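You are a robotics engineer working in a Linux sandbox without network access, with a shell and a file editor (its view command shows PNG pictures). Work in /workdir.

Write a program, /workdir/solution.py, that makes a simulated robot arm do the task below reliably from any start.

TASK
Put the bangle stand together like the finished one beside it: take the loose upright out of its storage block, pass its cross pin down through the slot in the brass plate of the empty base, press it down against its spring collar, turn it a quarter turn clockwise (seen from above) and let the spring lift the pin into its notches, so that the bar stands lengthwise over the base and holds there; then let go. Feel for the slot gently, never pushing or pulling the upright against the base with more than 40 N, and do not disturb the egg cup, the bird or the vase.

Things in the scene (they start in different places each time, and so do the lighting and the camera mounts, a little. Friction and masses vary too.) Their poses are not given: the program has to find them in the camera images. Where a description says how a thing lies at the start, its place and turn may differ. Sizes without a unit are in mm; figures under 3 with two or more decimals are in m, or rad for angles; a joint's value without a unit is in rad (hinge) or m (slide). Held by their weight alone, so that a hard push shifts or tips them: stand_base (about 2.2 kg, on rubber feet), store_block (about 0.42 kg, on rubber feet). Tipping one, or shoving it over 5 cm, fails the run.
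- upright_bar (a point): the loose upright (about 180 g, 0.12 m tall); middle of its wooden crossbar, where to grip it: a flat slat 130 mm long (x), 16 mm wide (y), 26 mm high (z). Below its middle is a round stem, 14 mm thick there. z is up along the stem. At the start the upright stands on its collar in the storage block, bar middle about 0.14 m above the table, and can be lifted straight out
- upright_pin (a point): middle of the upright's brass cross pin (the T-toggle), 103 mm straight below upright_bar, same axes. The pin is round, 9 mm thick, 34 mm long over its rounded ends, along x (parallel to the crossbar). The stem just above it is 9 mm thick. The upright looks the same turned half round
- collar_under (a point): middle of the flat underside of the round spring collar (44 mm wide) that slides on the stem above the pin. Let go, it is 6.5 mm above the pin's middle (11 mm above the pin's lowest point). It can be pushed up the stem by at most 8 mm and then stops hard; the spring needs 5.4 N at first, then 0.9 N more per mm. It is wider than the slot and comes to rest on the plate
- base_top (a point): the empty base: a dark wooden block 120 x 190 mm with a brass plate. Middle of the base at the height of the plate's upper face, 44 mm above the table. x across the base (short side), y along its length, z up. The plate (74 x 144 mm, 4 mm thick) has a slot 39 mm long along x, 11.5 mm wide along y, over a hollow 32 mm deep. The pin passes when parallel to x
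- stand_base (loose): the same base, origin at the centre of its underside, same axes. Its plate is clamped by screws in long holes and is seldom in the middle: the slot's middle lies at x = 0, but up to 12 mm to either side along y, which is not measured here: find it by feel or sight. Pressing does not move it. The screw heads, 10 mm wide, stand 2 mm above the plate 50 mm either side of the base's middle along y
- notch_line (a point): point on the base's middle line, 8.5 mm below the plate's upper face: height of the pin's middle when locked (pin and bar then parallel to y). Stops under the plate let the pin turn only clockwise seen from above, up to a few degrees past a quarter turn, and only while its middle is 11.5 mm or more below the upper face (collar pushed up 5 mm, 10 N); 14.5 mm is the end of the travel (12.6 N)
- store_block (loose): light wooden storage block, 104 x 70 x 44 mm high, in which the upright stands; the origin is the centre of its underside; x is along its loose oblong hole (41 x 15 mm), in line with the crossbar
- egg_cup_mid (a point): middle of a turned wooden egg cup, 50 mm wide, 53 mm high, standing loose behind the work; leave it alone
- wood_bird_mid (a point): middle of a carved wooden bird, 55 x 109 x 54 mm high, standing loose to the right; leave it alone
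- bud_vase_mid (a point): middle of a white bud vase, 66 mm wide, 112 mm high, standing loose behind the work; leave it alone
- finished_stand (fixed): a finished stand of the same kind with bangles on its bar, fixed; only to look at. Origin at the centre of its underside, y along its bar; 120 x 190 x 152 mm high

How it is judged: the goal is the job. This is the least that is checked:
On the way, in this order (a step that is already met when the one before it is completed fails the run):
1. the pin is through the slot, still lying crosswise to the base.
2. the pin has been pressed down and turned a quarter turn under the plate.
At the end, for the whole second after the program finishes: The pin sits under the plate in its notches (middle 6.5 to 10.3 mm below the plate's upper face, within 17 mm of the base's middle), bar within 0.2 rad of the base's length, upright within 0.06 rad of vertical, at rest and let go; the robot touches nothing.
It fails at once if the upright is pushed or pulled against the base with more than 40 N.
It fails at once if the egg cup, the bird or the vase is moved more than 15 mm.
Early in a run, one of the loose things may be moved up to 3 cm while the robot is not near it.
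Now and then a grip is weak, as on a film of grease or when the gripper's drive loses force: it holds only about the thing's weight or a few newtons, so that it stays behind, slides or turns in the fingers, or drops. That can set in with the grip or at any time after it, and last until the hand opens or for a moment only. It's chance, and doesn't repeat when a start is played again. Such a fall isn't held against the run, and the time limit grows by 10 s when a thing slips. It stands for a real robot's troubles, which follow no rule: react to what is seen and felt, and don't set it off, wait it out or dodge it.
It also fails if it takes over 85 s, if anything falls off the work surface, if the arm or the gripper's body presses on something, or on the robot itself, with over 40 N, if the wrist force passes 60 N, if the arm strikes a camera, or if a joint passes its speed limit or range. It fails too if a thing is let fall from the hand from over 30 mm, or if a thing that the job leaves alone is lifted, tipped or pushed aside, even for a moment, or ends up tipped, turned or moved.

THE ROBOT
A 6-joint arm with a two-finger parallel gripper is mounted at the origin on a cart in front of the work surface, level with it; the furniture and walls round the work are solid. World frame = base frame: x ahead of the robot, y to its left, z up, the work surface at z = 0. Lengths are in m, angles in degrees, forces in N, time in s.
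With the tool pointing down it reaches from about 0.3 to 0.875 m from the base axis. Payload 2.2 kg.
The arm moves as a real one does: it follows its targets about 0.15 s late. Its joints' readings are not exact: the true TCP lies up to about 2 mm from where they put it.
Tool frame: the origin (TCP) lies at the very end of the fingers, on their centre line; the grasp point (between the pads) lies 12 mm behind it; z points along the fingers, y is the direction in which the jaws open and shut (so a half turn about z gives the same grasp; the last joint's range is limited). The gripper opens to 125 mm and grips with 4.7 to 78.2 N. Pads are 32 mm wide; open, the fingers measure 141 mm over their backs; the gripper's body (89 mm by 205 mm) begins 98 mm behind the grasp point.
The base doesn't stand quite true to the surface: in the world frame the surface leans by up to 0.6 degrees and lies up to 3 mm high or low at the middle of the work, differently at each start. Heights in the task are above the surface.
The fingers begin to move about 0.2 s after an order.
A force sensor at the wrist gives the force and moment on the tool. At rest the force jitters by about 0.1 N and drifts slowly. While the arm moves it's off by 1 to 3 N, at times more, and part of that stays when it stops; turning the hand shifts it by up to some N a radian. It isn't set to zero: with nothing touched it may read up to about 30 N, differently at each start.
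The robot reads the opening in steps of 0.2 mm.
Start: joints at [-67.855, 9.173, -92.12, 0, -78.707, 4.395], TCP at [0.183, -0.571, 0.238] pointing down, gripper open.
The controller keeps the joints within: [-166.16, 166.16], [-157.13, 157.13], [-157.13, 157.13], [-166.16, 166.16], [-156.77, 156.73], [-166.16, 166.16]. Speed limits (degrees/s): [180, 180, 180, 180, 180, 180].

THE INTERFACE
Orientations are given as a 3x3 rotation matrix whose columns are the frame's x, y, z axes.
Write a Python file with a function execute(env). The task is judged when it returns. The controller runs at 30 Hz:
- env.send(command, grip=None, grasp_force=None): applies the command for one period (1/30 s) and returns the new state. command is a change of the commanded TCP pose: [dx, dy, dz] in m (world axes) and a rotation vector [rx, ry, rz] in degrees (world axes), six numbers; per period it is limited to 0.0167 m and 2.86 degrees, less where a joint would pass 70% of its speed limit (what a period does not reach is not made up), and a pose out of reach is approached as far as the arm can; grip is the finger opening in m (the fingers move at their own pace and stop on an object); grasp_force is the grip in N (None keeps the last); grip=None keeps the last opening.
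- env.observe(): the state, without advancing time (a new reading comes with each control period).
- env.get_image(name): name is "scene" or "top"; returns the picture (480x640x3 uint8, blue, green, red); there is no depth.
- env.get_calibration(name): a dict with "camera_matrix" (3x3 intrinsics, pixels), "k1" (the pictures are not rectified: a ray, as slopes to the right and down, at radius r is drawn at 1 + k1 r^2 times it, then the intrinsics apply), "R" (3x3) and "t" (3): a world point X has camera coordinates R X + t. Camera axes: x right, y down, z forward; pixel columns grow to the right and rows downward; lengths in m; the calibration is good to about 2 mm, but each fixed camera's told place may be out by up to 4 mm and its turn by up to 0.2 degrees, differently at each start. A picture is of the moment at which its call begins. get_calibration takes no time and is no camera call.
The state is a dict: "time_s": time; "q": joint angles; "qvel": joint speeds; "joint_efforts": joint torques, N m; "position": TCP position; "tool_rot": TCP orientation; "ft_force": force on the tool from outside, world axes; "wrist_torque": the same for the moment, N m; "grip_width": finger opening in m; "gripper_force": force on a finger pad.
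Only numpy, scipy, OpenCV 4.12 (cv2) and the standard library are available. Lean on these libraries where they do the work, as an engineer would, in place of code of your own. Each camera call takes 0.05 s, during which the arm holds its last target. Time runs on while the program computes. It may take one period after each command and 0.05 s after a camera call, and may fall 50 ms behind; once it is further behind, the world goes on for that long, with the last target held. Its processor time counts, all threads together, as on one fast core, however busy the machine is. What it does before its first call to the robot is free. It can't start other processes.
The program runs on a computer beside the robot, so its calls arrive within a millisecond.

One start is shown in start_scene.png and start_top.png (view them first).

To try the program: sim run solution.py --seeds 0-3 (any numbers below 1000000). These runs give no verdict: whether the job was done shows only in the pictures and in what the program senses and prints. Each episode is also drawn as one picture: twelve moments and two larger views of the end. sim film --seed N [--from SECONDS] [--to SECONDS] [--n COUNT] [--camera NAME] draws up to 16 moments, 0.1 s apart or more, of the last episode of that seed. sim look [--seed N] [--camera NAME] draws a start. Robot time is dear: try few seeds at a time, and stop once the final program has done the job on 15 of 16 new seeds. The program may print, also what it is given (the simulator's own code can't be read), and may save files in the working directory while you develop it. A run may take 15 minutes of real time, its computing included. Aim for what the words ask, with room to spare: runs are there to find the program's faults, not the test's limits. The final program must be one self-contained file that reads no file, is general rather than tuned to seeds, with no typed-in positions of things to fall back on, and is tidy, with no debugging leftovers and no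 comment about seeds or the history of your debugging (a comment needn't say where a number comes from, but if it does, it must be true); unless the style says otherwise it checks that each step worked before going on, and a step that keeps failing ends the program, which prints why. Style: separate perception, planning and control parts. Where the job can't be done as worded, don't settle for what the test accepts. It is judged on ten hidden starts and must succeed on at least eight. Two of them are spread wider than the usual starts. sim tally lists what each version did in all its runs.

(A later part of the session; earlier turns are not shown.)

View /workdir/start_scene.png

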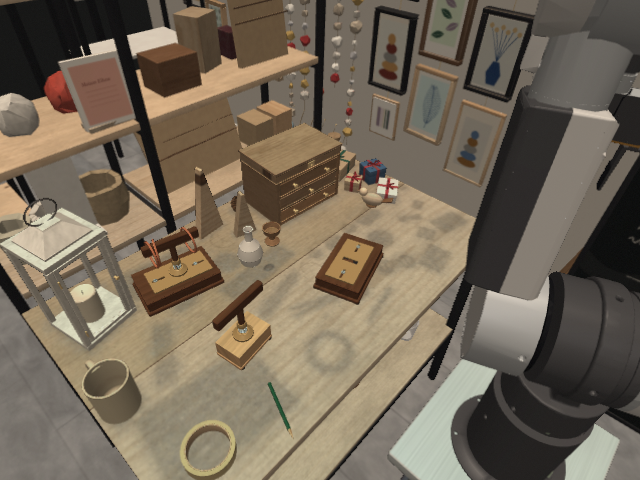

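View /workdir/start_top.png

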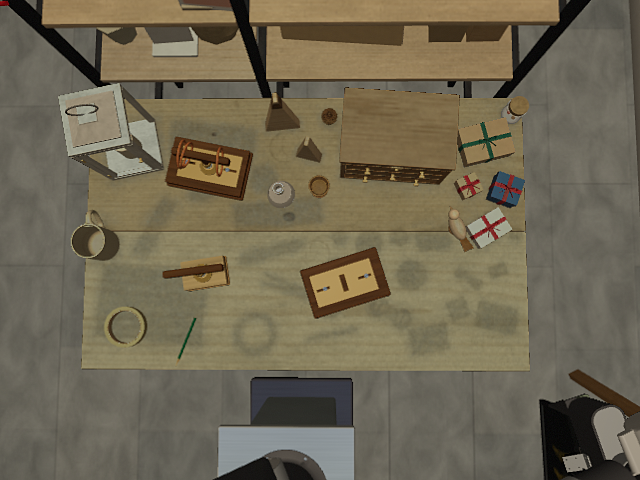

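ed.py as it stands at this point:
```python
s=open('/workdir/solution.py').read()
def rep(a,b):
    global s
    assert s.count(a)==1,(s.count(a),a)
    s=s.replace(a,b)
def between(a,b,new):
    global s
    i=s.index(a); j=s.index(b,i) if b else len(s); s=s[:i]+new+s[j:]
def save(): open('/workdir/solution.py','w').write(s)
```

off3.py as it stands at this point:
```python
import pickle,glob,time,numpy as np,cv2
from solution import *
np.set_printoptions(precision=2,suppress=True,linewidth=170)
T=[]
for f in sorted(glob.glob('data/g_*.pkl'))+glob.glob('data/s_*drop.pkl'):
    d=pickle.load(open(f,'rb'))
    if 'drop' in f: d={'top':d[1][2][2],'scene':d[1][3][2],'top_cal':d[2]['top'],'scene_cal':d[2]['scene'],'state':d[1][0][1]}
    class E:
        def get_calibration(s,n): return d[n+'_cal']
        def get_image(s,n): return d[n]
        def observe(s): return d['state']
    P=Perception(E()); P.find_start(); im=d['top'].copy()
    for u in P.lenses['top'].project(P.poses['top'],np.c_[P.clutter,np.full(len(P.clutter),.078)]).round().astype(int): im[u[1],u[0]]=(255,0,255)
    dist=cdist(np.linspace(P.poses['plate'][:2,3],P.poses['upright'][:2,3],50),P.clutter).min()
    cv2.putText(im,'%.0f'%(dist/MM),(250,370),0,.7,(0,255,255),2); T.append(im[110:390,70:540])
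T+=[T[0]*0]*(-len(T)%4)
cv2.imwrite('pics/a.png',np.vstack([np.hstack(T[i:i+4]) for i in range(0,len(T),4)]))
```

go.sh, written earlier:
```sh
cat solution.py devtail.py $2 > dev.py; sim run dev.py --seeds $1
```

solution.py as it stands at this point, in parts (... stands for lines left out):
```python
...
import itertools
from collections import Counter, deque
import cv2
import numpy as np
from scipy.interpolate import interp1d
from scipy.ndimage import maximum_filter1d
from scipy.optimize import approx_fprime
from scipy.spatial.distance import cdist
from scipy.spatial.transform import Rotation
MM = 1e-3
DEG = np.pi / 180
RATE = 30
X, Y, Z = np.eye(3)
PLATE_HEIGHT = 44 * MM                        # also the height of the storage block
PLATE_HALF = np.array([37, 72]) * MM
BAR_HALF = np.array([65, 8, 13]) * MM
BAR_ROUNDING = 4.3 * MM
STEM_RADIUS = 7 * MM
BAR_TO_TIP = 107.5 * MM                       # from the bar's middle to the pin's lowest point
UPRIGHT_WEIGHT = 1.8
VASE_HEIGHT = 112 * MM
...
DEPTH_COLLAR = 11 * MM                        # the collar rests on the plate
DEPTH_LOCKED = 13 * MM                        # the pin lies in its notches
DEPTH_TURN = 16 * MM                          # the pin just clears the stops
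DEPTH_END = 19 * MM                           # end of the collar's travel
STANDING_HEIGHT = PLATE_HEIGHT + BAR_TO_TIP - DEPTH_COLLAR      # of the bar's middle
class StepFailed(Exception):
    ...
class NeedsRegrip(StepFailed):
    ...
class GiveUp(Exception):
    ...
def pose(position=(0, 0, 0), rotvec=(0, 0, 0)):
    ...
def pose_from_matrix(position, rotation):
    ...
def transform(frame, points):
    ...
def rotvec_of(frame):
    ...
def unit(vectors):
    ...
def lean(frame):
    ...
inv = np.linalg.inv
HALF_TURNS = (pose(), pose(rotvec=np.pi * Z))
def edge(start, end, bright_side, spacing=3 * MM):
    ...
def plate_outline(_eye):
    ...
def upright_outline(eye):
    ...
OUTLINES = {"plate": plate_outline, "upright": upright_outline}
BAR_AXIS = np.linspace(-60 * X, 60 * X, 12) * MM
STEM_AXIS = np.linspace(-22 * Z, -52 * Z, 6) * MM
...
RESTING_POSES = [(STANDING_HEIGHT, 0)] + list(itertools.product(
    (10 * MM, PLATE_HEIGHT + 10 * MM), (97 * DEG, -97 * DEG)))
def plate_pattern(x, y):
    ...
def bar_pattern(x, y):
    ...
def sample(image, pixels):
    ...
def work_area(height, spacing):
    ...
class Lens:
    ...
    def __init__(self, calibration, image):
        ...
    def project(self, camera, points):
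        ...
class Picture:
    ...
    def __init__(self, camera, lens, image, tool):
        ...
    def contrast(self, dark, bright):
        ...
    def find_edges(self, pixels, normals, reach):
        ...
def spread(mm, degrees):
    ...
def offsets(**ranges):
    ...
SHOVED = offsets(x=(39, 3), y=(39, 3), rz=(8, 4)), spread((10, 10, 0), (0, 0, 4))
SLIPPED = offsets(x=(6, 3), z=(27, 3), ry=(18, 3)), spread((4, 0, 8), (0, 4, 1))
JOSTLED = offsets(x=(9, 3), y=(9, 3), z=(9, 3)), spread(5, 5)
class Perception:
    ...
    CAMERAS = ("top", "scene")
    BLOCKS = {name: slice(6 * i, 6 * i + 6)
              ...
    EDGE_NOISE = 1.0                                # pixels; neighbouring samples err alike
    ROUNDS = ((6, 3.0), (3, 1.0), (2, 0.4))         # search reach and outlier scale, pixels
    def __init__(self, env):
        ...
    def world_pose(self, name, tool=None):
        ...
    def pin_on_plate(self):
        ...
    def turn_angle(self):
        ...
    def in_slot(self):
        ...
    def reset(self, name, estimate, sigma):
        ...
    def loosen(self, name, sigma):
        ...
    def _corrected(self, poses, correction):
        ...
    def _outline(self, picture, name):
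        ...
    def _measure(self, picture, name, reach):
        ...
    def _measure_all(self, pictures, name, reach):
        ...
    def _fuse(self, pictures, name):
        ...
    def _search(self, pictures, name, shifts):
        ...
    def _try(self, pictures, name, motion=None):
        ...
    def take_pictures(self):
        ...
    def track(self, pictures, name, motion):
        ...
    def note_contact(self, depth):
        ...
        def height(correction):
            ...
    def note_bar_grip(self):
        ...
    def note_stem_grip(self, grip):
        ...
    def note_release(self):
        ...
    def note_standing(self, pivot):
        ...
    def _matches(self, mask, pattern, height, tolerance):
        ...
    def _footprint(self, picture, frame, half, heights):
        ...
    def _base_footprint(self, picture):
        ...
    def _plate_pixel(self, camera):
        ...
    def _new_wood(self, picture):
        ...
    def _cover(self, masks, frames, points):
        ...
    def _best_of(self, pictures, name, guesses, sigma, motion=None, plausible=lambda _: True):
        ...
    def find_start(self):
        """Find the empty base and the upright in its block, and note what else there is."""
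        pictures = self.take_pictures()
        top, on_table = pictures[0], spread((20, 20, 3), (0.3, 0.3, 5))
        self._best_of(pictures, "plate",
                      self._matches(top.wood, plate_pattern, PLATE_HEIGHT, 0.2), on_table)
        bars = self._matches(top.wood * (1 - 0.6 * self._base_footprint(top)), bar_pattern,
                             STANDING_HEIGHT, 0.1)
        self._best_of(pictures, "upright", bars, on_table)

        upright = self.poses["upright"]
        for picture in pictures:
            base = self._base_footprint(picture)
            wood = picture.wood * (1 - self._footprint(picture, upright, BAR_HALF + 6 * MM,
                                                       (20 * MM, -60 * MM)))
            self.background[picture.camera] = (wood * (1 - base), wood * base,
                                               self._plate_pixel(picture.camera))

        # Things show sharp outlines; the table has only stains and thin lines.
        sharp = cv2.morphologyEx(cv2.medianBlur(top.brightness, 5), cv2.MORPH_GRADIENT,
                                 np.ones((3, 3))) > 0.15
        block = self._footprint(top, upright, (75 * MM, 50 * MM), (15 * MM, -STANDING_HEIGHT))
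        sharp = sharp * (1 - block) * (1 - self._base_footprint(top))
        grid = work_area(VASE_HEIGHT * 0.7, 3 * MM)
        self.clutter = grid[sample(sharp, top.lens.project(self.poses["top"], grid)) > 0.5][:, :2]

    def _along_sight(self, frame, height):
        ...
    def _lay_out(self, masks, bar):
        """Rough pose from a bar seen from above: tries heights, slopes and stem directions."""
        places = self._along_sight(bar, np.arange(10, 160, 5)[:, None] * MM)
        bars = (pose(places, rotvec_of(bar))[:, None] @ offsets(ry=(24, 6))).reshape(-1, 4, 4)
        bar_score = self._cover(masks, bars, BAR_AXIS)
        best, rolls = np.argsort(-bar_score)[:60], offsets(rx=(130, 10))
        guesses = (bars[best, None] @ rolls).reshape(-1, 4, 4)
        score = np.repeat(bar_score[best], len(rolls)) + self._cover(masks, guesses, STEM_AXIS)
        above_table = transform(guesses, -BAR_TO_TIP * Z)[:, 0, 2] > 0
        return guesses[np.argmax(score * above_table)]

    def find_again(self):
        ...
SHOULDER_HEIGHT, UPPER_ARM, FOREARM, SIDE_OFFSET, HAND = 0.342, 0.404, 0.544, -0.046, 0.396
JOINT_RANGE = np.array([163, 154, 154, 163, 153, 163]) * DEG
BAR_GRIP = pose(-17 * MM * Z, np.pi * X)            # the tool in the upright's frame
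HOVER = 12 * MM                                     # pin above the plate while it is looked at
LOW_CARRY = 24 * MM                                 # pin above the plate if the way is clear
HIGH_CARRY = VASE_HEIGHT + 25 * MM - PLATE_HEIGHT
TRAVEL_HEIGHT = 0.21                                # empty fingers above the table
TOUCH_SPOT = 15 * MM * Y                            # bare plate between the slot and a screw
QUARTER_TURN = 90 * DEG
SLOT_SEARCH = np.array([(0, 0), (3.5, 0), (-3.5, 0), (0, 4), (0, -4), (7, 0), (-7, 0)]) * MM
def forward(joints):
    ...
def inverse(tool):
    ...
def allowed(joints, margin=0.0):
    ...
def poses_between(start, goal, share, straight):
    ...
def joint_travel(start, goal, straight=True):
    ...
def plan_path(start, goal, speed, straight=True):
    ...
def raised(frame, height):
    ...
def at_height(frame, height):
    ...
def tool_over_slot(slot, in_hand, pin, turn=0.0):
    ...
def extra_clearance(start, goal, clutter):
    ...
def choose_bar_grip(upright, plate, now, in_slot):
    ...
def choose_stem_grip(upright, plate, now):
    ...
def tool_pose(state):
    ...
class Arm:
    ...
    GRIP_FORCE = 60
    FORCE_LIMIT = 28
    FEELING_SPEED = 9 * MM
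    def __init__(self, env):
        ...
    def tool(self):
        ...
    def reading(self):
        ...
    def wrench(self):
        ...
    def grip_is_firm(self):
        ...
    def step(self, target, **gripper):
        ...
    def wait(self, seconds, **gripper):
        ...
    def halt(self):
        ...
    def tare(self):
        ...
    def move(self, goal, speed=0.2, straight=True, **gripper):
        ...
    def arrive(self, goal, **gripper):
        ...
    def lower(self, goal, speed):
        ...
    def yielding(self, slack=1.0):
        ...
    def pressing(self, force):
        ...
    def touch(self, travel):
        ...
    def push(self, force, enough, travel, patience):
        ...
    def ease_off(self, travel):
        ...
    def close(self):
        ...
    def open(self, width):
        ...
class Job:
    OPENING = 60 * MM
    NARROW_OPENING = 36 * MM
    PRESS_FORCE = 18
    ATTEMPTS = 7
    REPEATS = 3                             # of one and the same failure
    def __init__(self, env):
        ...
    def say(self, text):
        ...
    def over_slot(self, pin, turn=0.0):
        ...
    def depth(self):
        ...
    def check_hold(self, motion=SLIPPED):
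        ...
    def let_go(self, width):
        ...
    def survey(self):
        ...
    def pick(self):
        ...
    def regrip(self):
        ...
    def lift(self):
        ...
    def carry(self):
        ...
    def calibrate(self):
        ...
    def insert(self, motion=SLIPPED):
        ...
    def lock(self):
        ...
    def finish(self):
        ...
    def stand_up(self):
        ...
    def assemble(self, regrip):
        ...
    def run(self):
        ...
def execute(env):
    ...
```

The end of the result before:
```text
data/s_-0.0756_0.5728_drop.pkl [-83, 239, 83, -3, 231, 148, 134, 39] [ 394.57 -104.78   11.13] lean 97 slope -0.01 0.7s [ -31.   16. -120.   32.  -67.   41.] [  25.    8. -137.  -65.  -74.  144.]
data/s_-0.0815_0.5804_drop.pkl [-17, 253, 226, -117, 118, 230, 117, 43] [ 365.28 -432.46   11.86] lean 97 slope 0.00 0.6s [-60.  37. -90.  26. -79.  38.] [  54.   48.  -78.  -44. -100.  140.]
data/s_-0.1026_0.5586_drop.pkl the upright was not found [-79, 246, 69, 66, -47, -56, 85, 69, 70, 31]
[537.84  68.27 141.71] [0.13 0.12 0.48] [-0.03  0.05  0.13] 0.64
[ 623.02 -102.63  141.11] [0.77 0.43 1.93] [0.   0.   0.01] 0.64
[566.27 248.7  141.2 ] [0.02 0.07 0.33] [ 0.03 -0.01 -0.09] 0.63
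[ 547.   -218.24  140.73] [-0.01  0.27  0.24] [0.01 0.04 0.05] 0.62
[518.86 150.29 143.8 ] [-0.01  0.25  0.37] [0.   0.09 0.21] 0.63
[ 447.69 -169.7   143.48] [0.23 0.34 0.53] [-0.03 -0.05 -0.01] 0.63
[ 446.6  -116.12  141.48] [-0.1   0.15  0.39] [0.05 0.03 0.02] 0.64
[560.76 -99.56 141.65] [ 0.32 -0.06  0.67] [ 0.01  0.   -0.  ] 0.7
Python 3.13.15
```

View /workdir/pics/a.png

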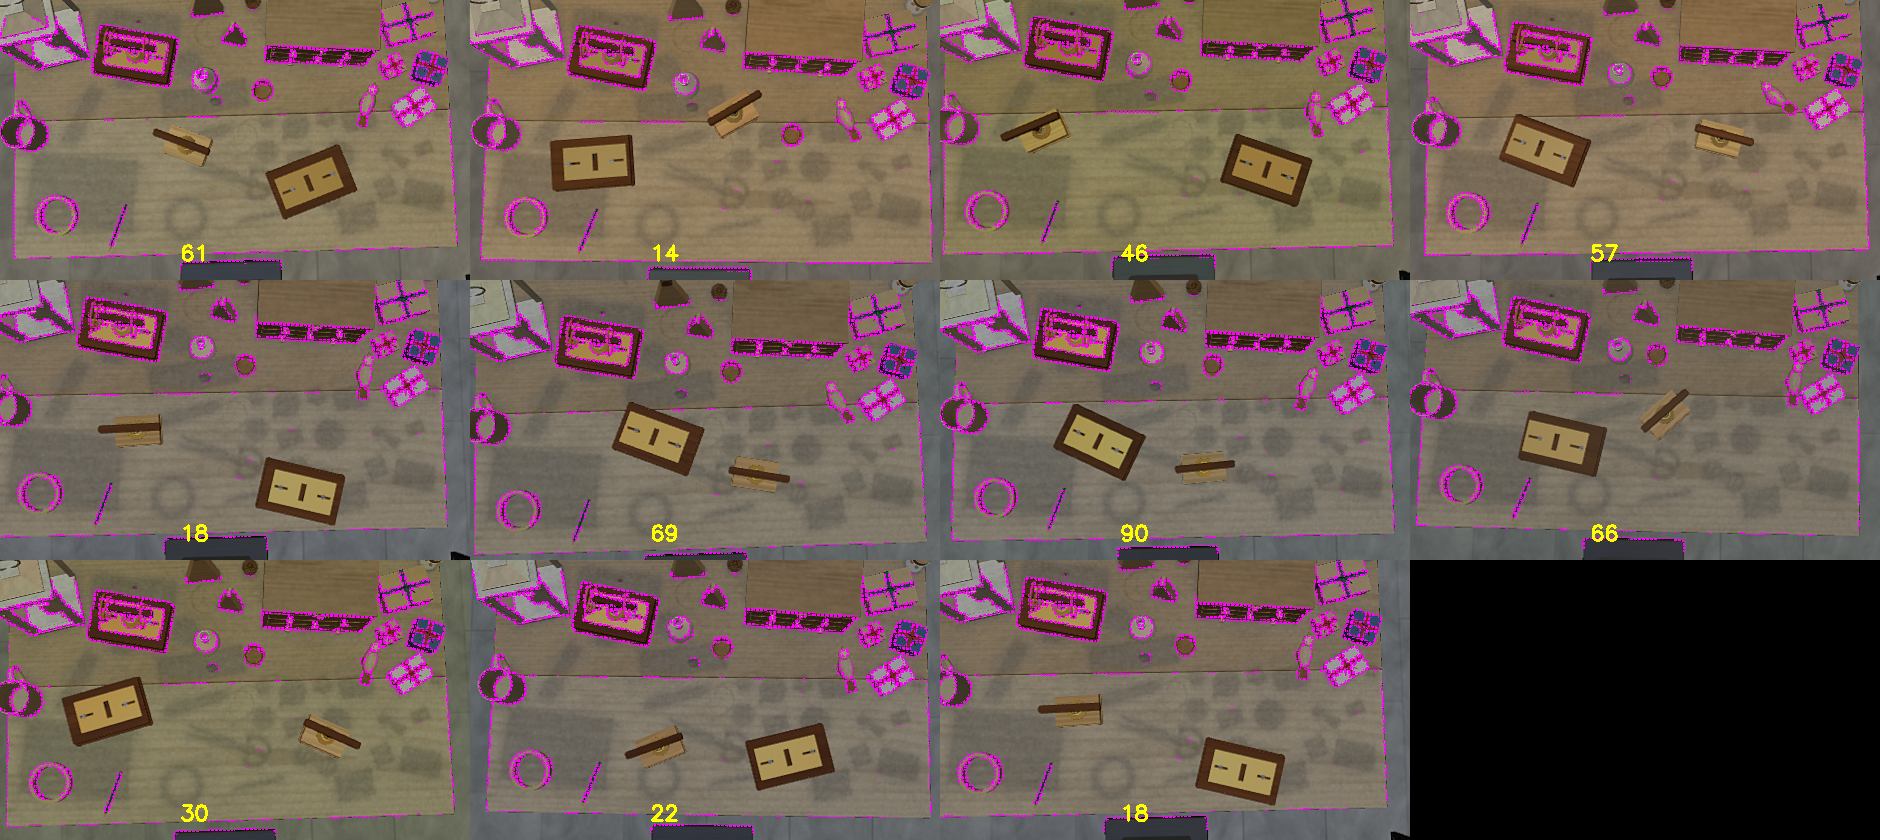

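```bash
cd /workdir; python3 - <<'E'
from ed import *
rep('''        sharp = sharp * (1 - block) * (1 - self._base_footprint(top))
''','''        sharp = cv2.blur(sharp * (1 - block) * (1 - self._base_footprint(top)), (11, 11))
''')
rep('''top.lens.project(self.poses["top"], grid)) > 0.5][:, :2]''','''top.lens.project(self.poses["top"], grid)) > 0.35][:, :2]''')
rep('''        self.clutter = grid[sample(sharp, top.lens.project(self.poses["top"], grid)) > 0.35][:, :2]''','''        density = sample(sharp, top.lens.project(self.poses["top"], grid))
        self.clutter = grid[density > 0.33][:, :2]''')
rep('''        score = np.repeat(bar_score[best], len(rolls)) + self._cover(masks, guesses, STEM_AXIS)
''','''        beside_stem = np.vstack([STEM_AXIS + 16 * MM * X, STEM_AXIS - 16 * MM * X])
        score = (2 * np.repeat(bar_score[best], len(rolls)) + self._cover(masks, guesses, STEM_AXIS)
                 - self._cover(masks, guesses, beside_stem))
''')
save()
E
python3 off3.py; python3 off4.py
cat > h_drop2.py <<'E'

SUFFIX='_drop2'; _D={'n':0}
def HOOK(r,c,k):
    when=22+int(abs(r.cal['top']['t'][0])*1e6)%40
    if PHASE[0]=='carry' and _D['n']<11 and len(r.log)-PHASE[1]>=when:
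        _D['n']+=1
        if _D['n']==1: print('DROP at',r.log[-1][0]['time_s'],r.log[-1][0]['position'])
        k=dict(k,grip=0.02 if _D['n']<11 else 0.0)
    return c,k
_f2=Perception.find_again
def _stop(s):
    try: _f2(s)
    finally: raise GiveUp('collected')
Perception.find_again=_stop
E
bash go.sh 10-15 h_drop2.py | grep -v "sup \["; python3 off4.py
```

View /workdir/pics/a.png

View /workdir/pics/b.png

```text
data/s_-0.0756_0.5728_drop.pkl [-83, 239, 230, -3, 231, 148, 134, 39] [ 394.57 -104.78   11.13] lean 97 slope -0.01 0.7s [ -31.   16. -120.   32.  -67.   41.] [  25.    8. -137.  -65.  -74.  144.]
data/s_-0.0815_0.5804_drop.pkl [-17, 253, 230, -117, 118, 230, 117, 43] [ 365.28 -432.46   11.86] lean 97 slope 0.00 0.6s [-60.  37. -90.  26. -79.  38.] [  54.   48.  -78.  -44. -100.  140.]
data/s_-0.1026_0.5586_drop.pkl the upright was not found [-79, 246, 77, 8, -16, -56, 85, 69, 70, 31]
seed 10: ran (14.07 s, 0.84 s of it while the program computed)
  peaks (forces smoothed over 0.04 s; joint_speed as a share of its limit): {'wrist_N': 3.19, 'joint_speed': 0.37}
  printed:
    DROP at 8.0167 [ 0.51 -0.13  0.16]
      8.7 s  the upright slid out of the fingers   pin [-5.57  4.43 26.57] turn 89.3 lean 0.4 F [-0.67  1.22  2.68]
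            [find [-132, 231, 240, 56, 120, 241, 118, 222] [364.05  42.56  16.9 ] lean 118.7 slope 0.01]
    Stopped: collected
    key -0.0907_0.5703_drop2  0.6:F0/w125 5.9:F5/w16 6.0:F60/w16 8.2:F0/w18 8.6:F17/w12 8.7:F0/w6
seed 11: ran (14.89 s, 1.16 s of it while the program computed)
  peaks (forces smoothed over 0.04 s; joint_speed as a share of its limit): {'wrist_N': 3.58, 'joint_speed': 0.25}
  printed:
    DROP at 8.55 [ 0.57 -0.18  0.16]
      9.2 s  the upright slid out of the fingers   pin [-72.4  155.6   25.16] turn 97.8 lean 0.1 F [ 0.19 -1.59  2.15]
            [find [-215, 256, 255, -4, 120, 255, -24, 193] [519.27  38.74   8.63] lean 97.7 slope -0.00]
    Stopped: collected
    key -0.0881_0.5868_drop2  0.7:F0/w125 6.8:F34/w16 6.9:F59/w16 8.8:F0/w18
seed 12: ran (15.7 s, 0.43 s of it while the program computed)
  peaks (forces smoothed over 0.04 s; joint_speed as a share of its limit): {'wrist_N': 4.32, 'joint_speed': 0.44}
  printed:
    DROP at 8.7833 [0.54 0.12 0.16]
      8.9 s  the base has moved   pin [ 12.47 -11.47  24.89] turn 90.1 lean 0.1 F [-0.02  0.23 -0.18]
     10.6 s  the upright has shifted in the fingers   pin [ 0.13 -6.76 -4.17] turn 89.4 lean 3.6 F [-0.02 -0.08  0.04]
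     12.0 s  the upright is not where it should be   pin [-0.5   0.43 11.87] turn 45.0 lean 0.2 F [0.18 0.04 0.07]
     13.1 s  the grip is weak   pin [-0.48  0.14 13.55] turn 45.0 lean 0.2 F [ 0.25  0.07 -0.  ]
     13.1 s  the upright is not where it should be   pin [-0.74  0.03 12.86] turn 45.0 lean 0.2 F [ 0.09  0.19 -0.05]
     14.3 s  the grip is weak   pin [-0.56  0.08 15.06] turn 45.0 lean 0.2 F [ 0.41 -0.2  -0.07]
     14.3 s  the upright is not where it should be   pin [-0.84  0.   14.37] turn 45.0 lean 0.2 F [ 0.23 -0.26 -0.01]
    Stopped: too many failures, the last being that the upright is not where it should be
    key -0.1065_0.5701_drop2  0.5:F0/w125 6.3:F27/w16 6.3:F60/w16 9.1:F0/w20
seed 13: ran (20.69 s, 0.92 s of it while the program computed)
  peaks (forces smoothed over 0.04 s; joint_speed as a share of its limit): {'wrist_N': 2.65, 'joint_speed': 0.53}
  printed:
      7.5 s  the grip is weak   pin [   3.43 -251.63   -9.83] turn -44.7 lean 0.0 F [-0.07 -0.21  0.25]
     10.6 s  the grip is weak   pin [   4.56 -252.44   -9.65] turn -44.8 lean 0.1 F [-0.44 -0.26  0.59]
    DROP at 14.3583 [ 0.54 -0.05  0.16]
     15.0 s  the upright slid out of the fingers   pin [-0.39 -1.14 24.5 ] turn 90.2 lean 0.1 F [-1.49 -1.15  1.87]
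            [find [-65, 231, -41, -24, -137, -166, -127, -71] [532.8  197.52  54.  ] lean 97.0 slope 0.00]
    Stopped: collected
    key -0.0663_0.5636_drop2  0.6:F0/w125 6.1:F12/w16 6.1:F60/w16 6.3:F53/w16 6.3:F43/w16 7.8:F0/w19 9.2:F60/w16 9.4:F43/w16 9.5:F34/w16 11.0:F0/w19 12.4:F60/w16 14.6:F0/w18
seed 14: ran (15.05 s, 1.05 s of it while the program computed)
  peaks (forces smoothed over 0.04 s; joint_speed as a share of its limit): {'wrist_N': 2.85, 'joint_speed': 0.33}
  printed:
    DROP at 8.4167 [0.49 0.   0.16]
      9.1 s  the upright slid out of the fingers   pin [ -7.17 -10.19  23.19] turn 91.0 lean 0.1 F [0.49 1.85 1.34]
            [find [-92, 251, 256, 33, 114, 256, 115, 256] [378.02 119.57  10.1 ] lean 96.3 slope 0.00]
    Stopped: collected
    key -0.0673_0.5878_drop2  0.7:F0/w125 6.7:F26/w16 6.8:F60/w16 8.7:F0/w18
seed 15: ran (13.67 s, 1.13 s of it while the program computed)
  peaks (forces smoothed over 0.04 s; joint_speed as a share of its limit): {'wrist_N': 3.69, 'joint_speed': 0.37}
  printed:
    DROP at 7.6583 [ 0.58 -0.24  0.16]
      8.3 s  the upright slid out of the fingers   pin [-154.86  153.4    26.63] turn 77.0 lean 0.2 F [-0.15 -0.52  1.99]
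            [find [-108, 257, 254, 10, 127, 254, -15, 43] [478.57 -91.45   9.28] lean 98.5 slope 0.00]
    Stopped: collected
    key -0.0741_0.5720_drop2  0.6:F0/w125 6.1:F21/w16 6.2:F60/w16 7.9:F0/w18
seed 10 drawn, picture: /workdir/pics/film_25_10.png
seed 11 drawn, picture: /workdir/pics/film_25_11.png
seed 12 drawn, picture: /workdir/pics/film_25_12.png
seed 13 drawn, picture: /workdir/pics/film_25_13.png
seed 14 drawn, picture: /workdir/pics/film_25_14.png
seed 15 drawn, picture: /workdir/pics/film_25_15.png
6 run
data/s_-0.0663_0.5636_drop2.pkl the upright was not found [-65, 231, -41, -34, -138, -166, -124, -83]
data/s_-0.0673_0.5878_drop2.pkl [-91, 251, 256, 39, 114, 256, -22, 256] [378.05 119.63  10.16] lean 97 slope 0.00 0.6s the fallen upright is out of reach
data/s_-0.0741_0.5720_drop2.pkl [-108, 257, 254, 7, 127, 254, -15, 43] [478.58 -91.39   9.28] lean 98 slope 0.00 0.6s [  16.    2. -138.  -55.  -41.  112.] [ -26.   11. -134.   73.  -70.   37.]
data/s_-0.0756_0.5728_drop.pkl [-83, 239, 230, -3, 231, 148, 134, 39] [ 394.57 -104.78   11.13] lean 97 slope -0.01 0.6s [ -31.   16. -120.   32.  -67.   41.] [  25.    8. -137.  -65.  -74.  144.]
data/s_-0.0815_0.5804_drop.pkl [-17, 253, 230, -117, 118, 230, 117, 43] [ 365.28 -432.46   11.86] lean 97 slope 0.00 0.7s [-60.  37. -90.  26. -79.  38.] [  54.   48.  -78.  -44. -100.  140.]
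data/s_-0.0881_0.5868_drop2.pkl [-215, 256, 255, -4, 120, 255, -23, 191] [519.24  38.74   8.71] lean 98 slope -0.00 0.6s [  30.   19. -116.  -40.  -61.  -51.] [ -11.   16. -128.   83.  -61. -139.]
data/s_-0.0907_0.5703_drop2.pkl [-132, 231, 240, 71, 120, 241, 118, 225] [364.02  42.62  16.95] lean 119 slope 0.01 0.6s the fallen upright is out of reach
data/s_-0.1026_0.5586_drop.pkl the upright was not found [-79, 246, 77, 8, -16, -56, 85, 69, 70, 31]
```

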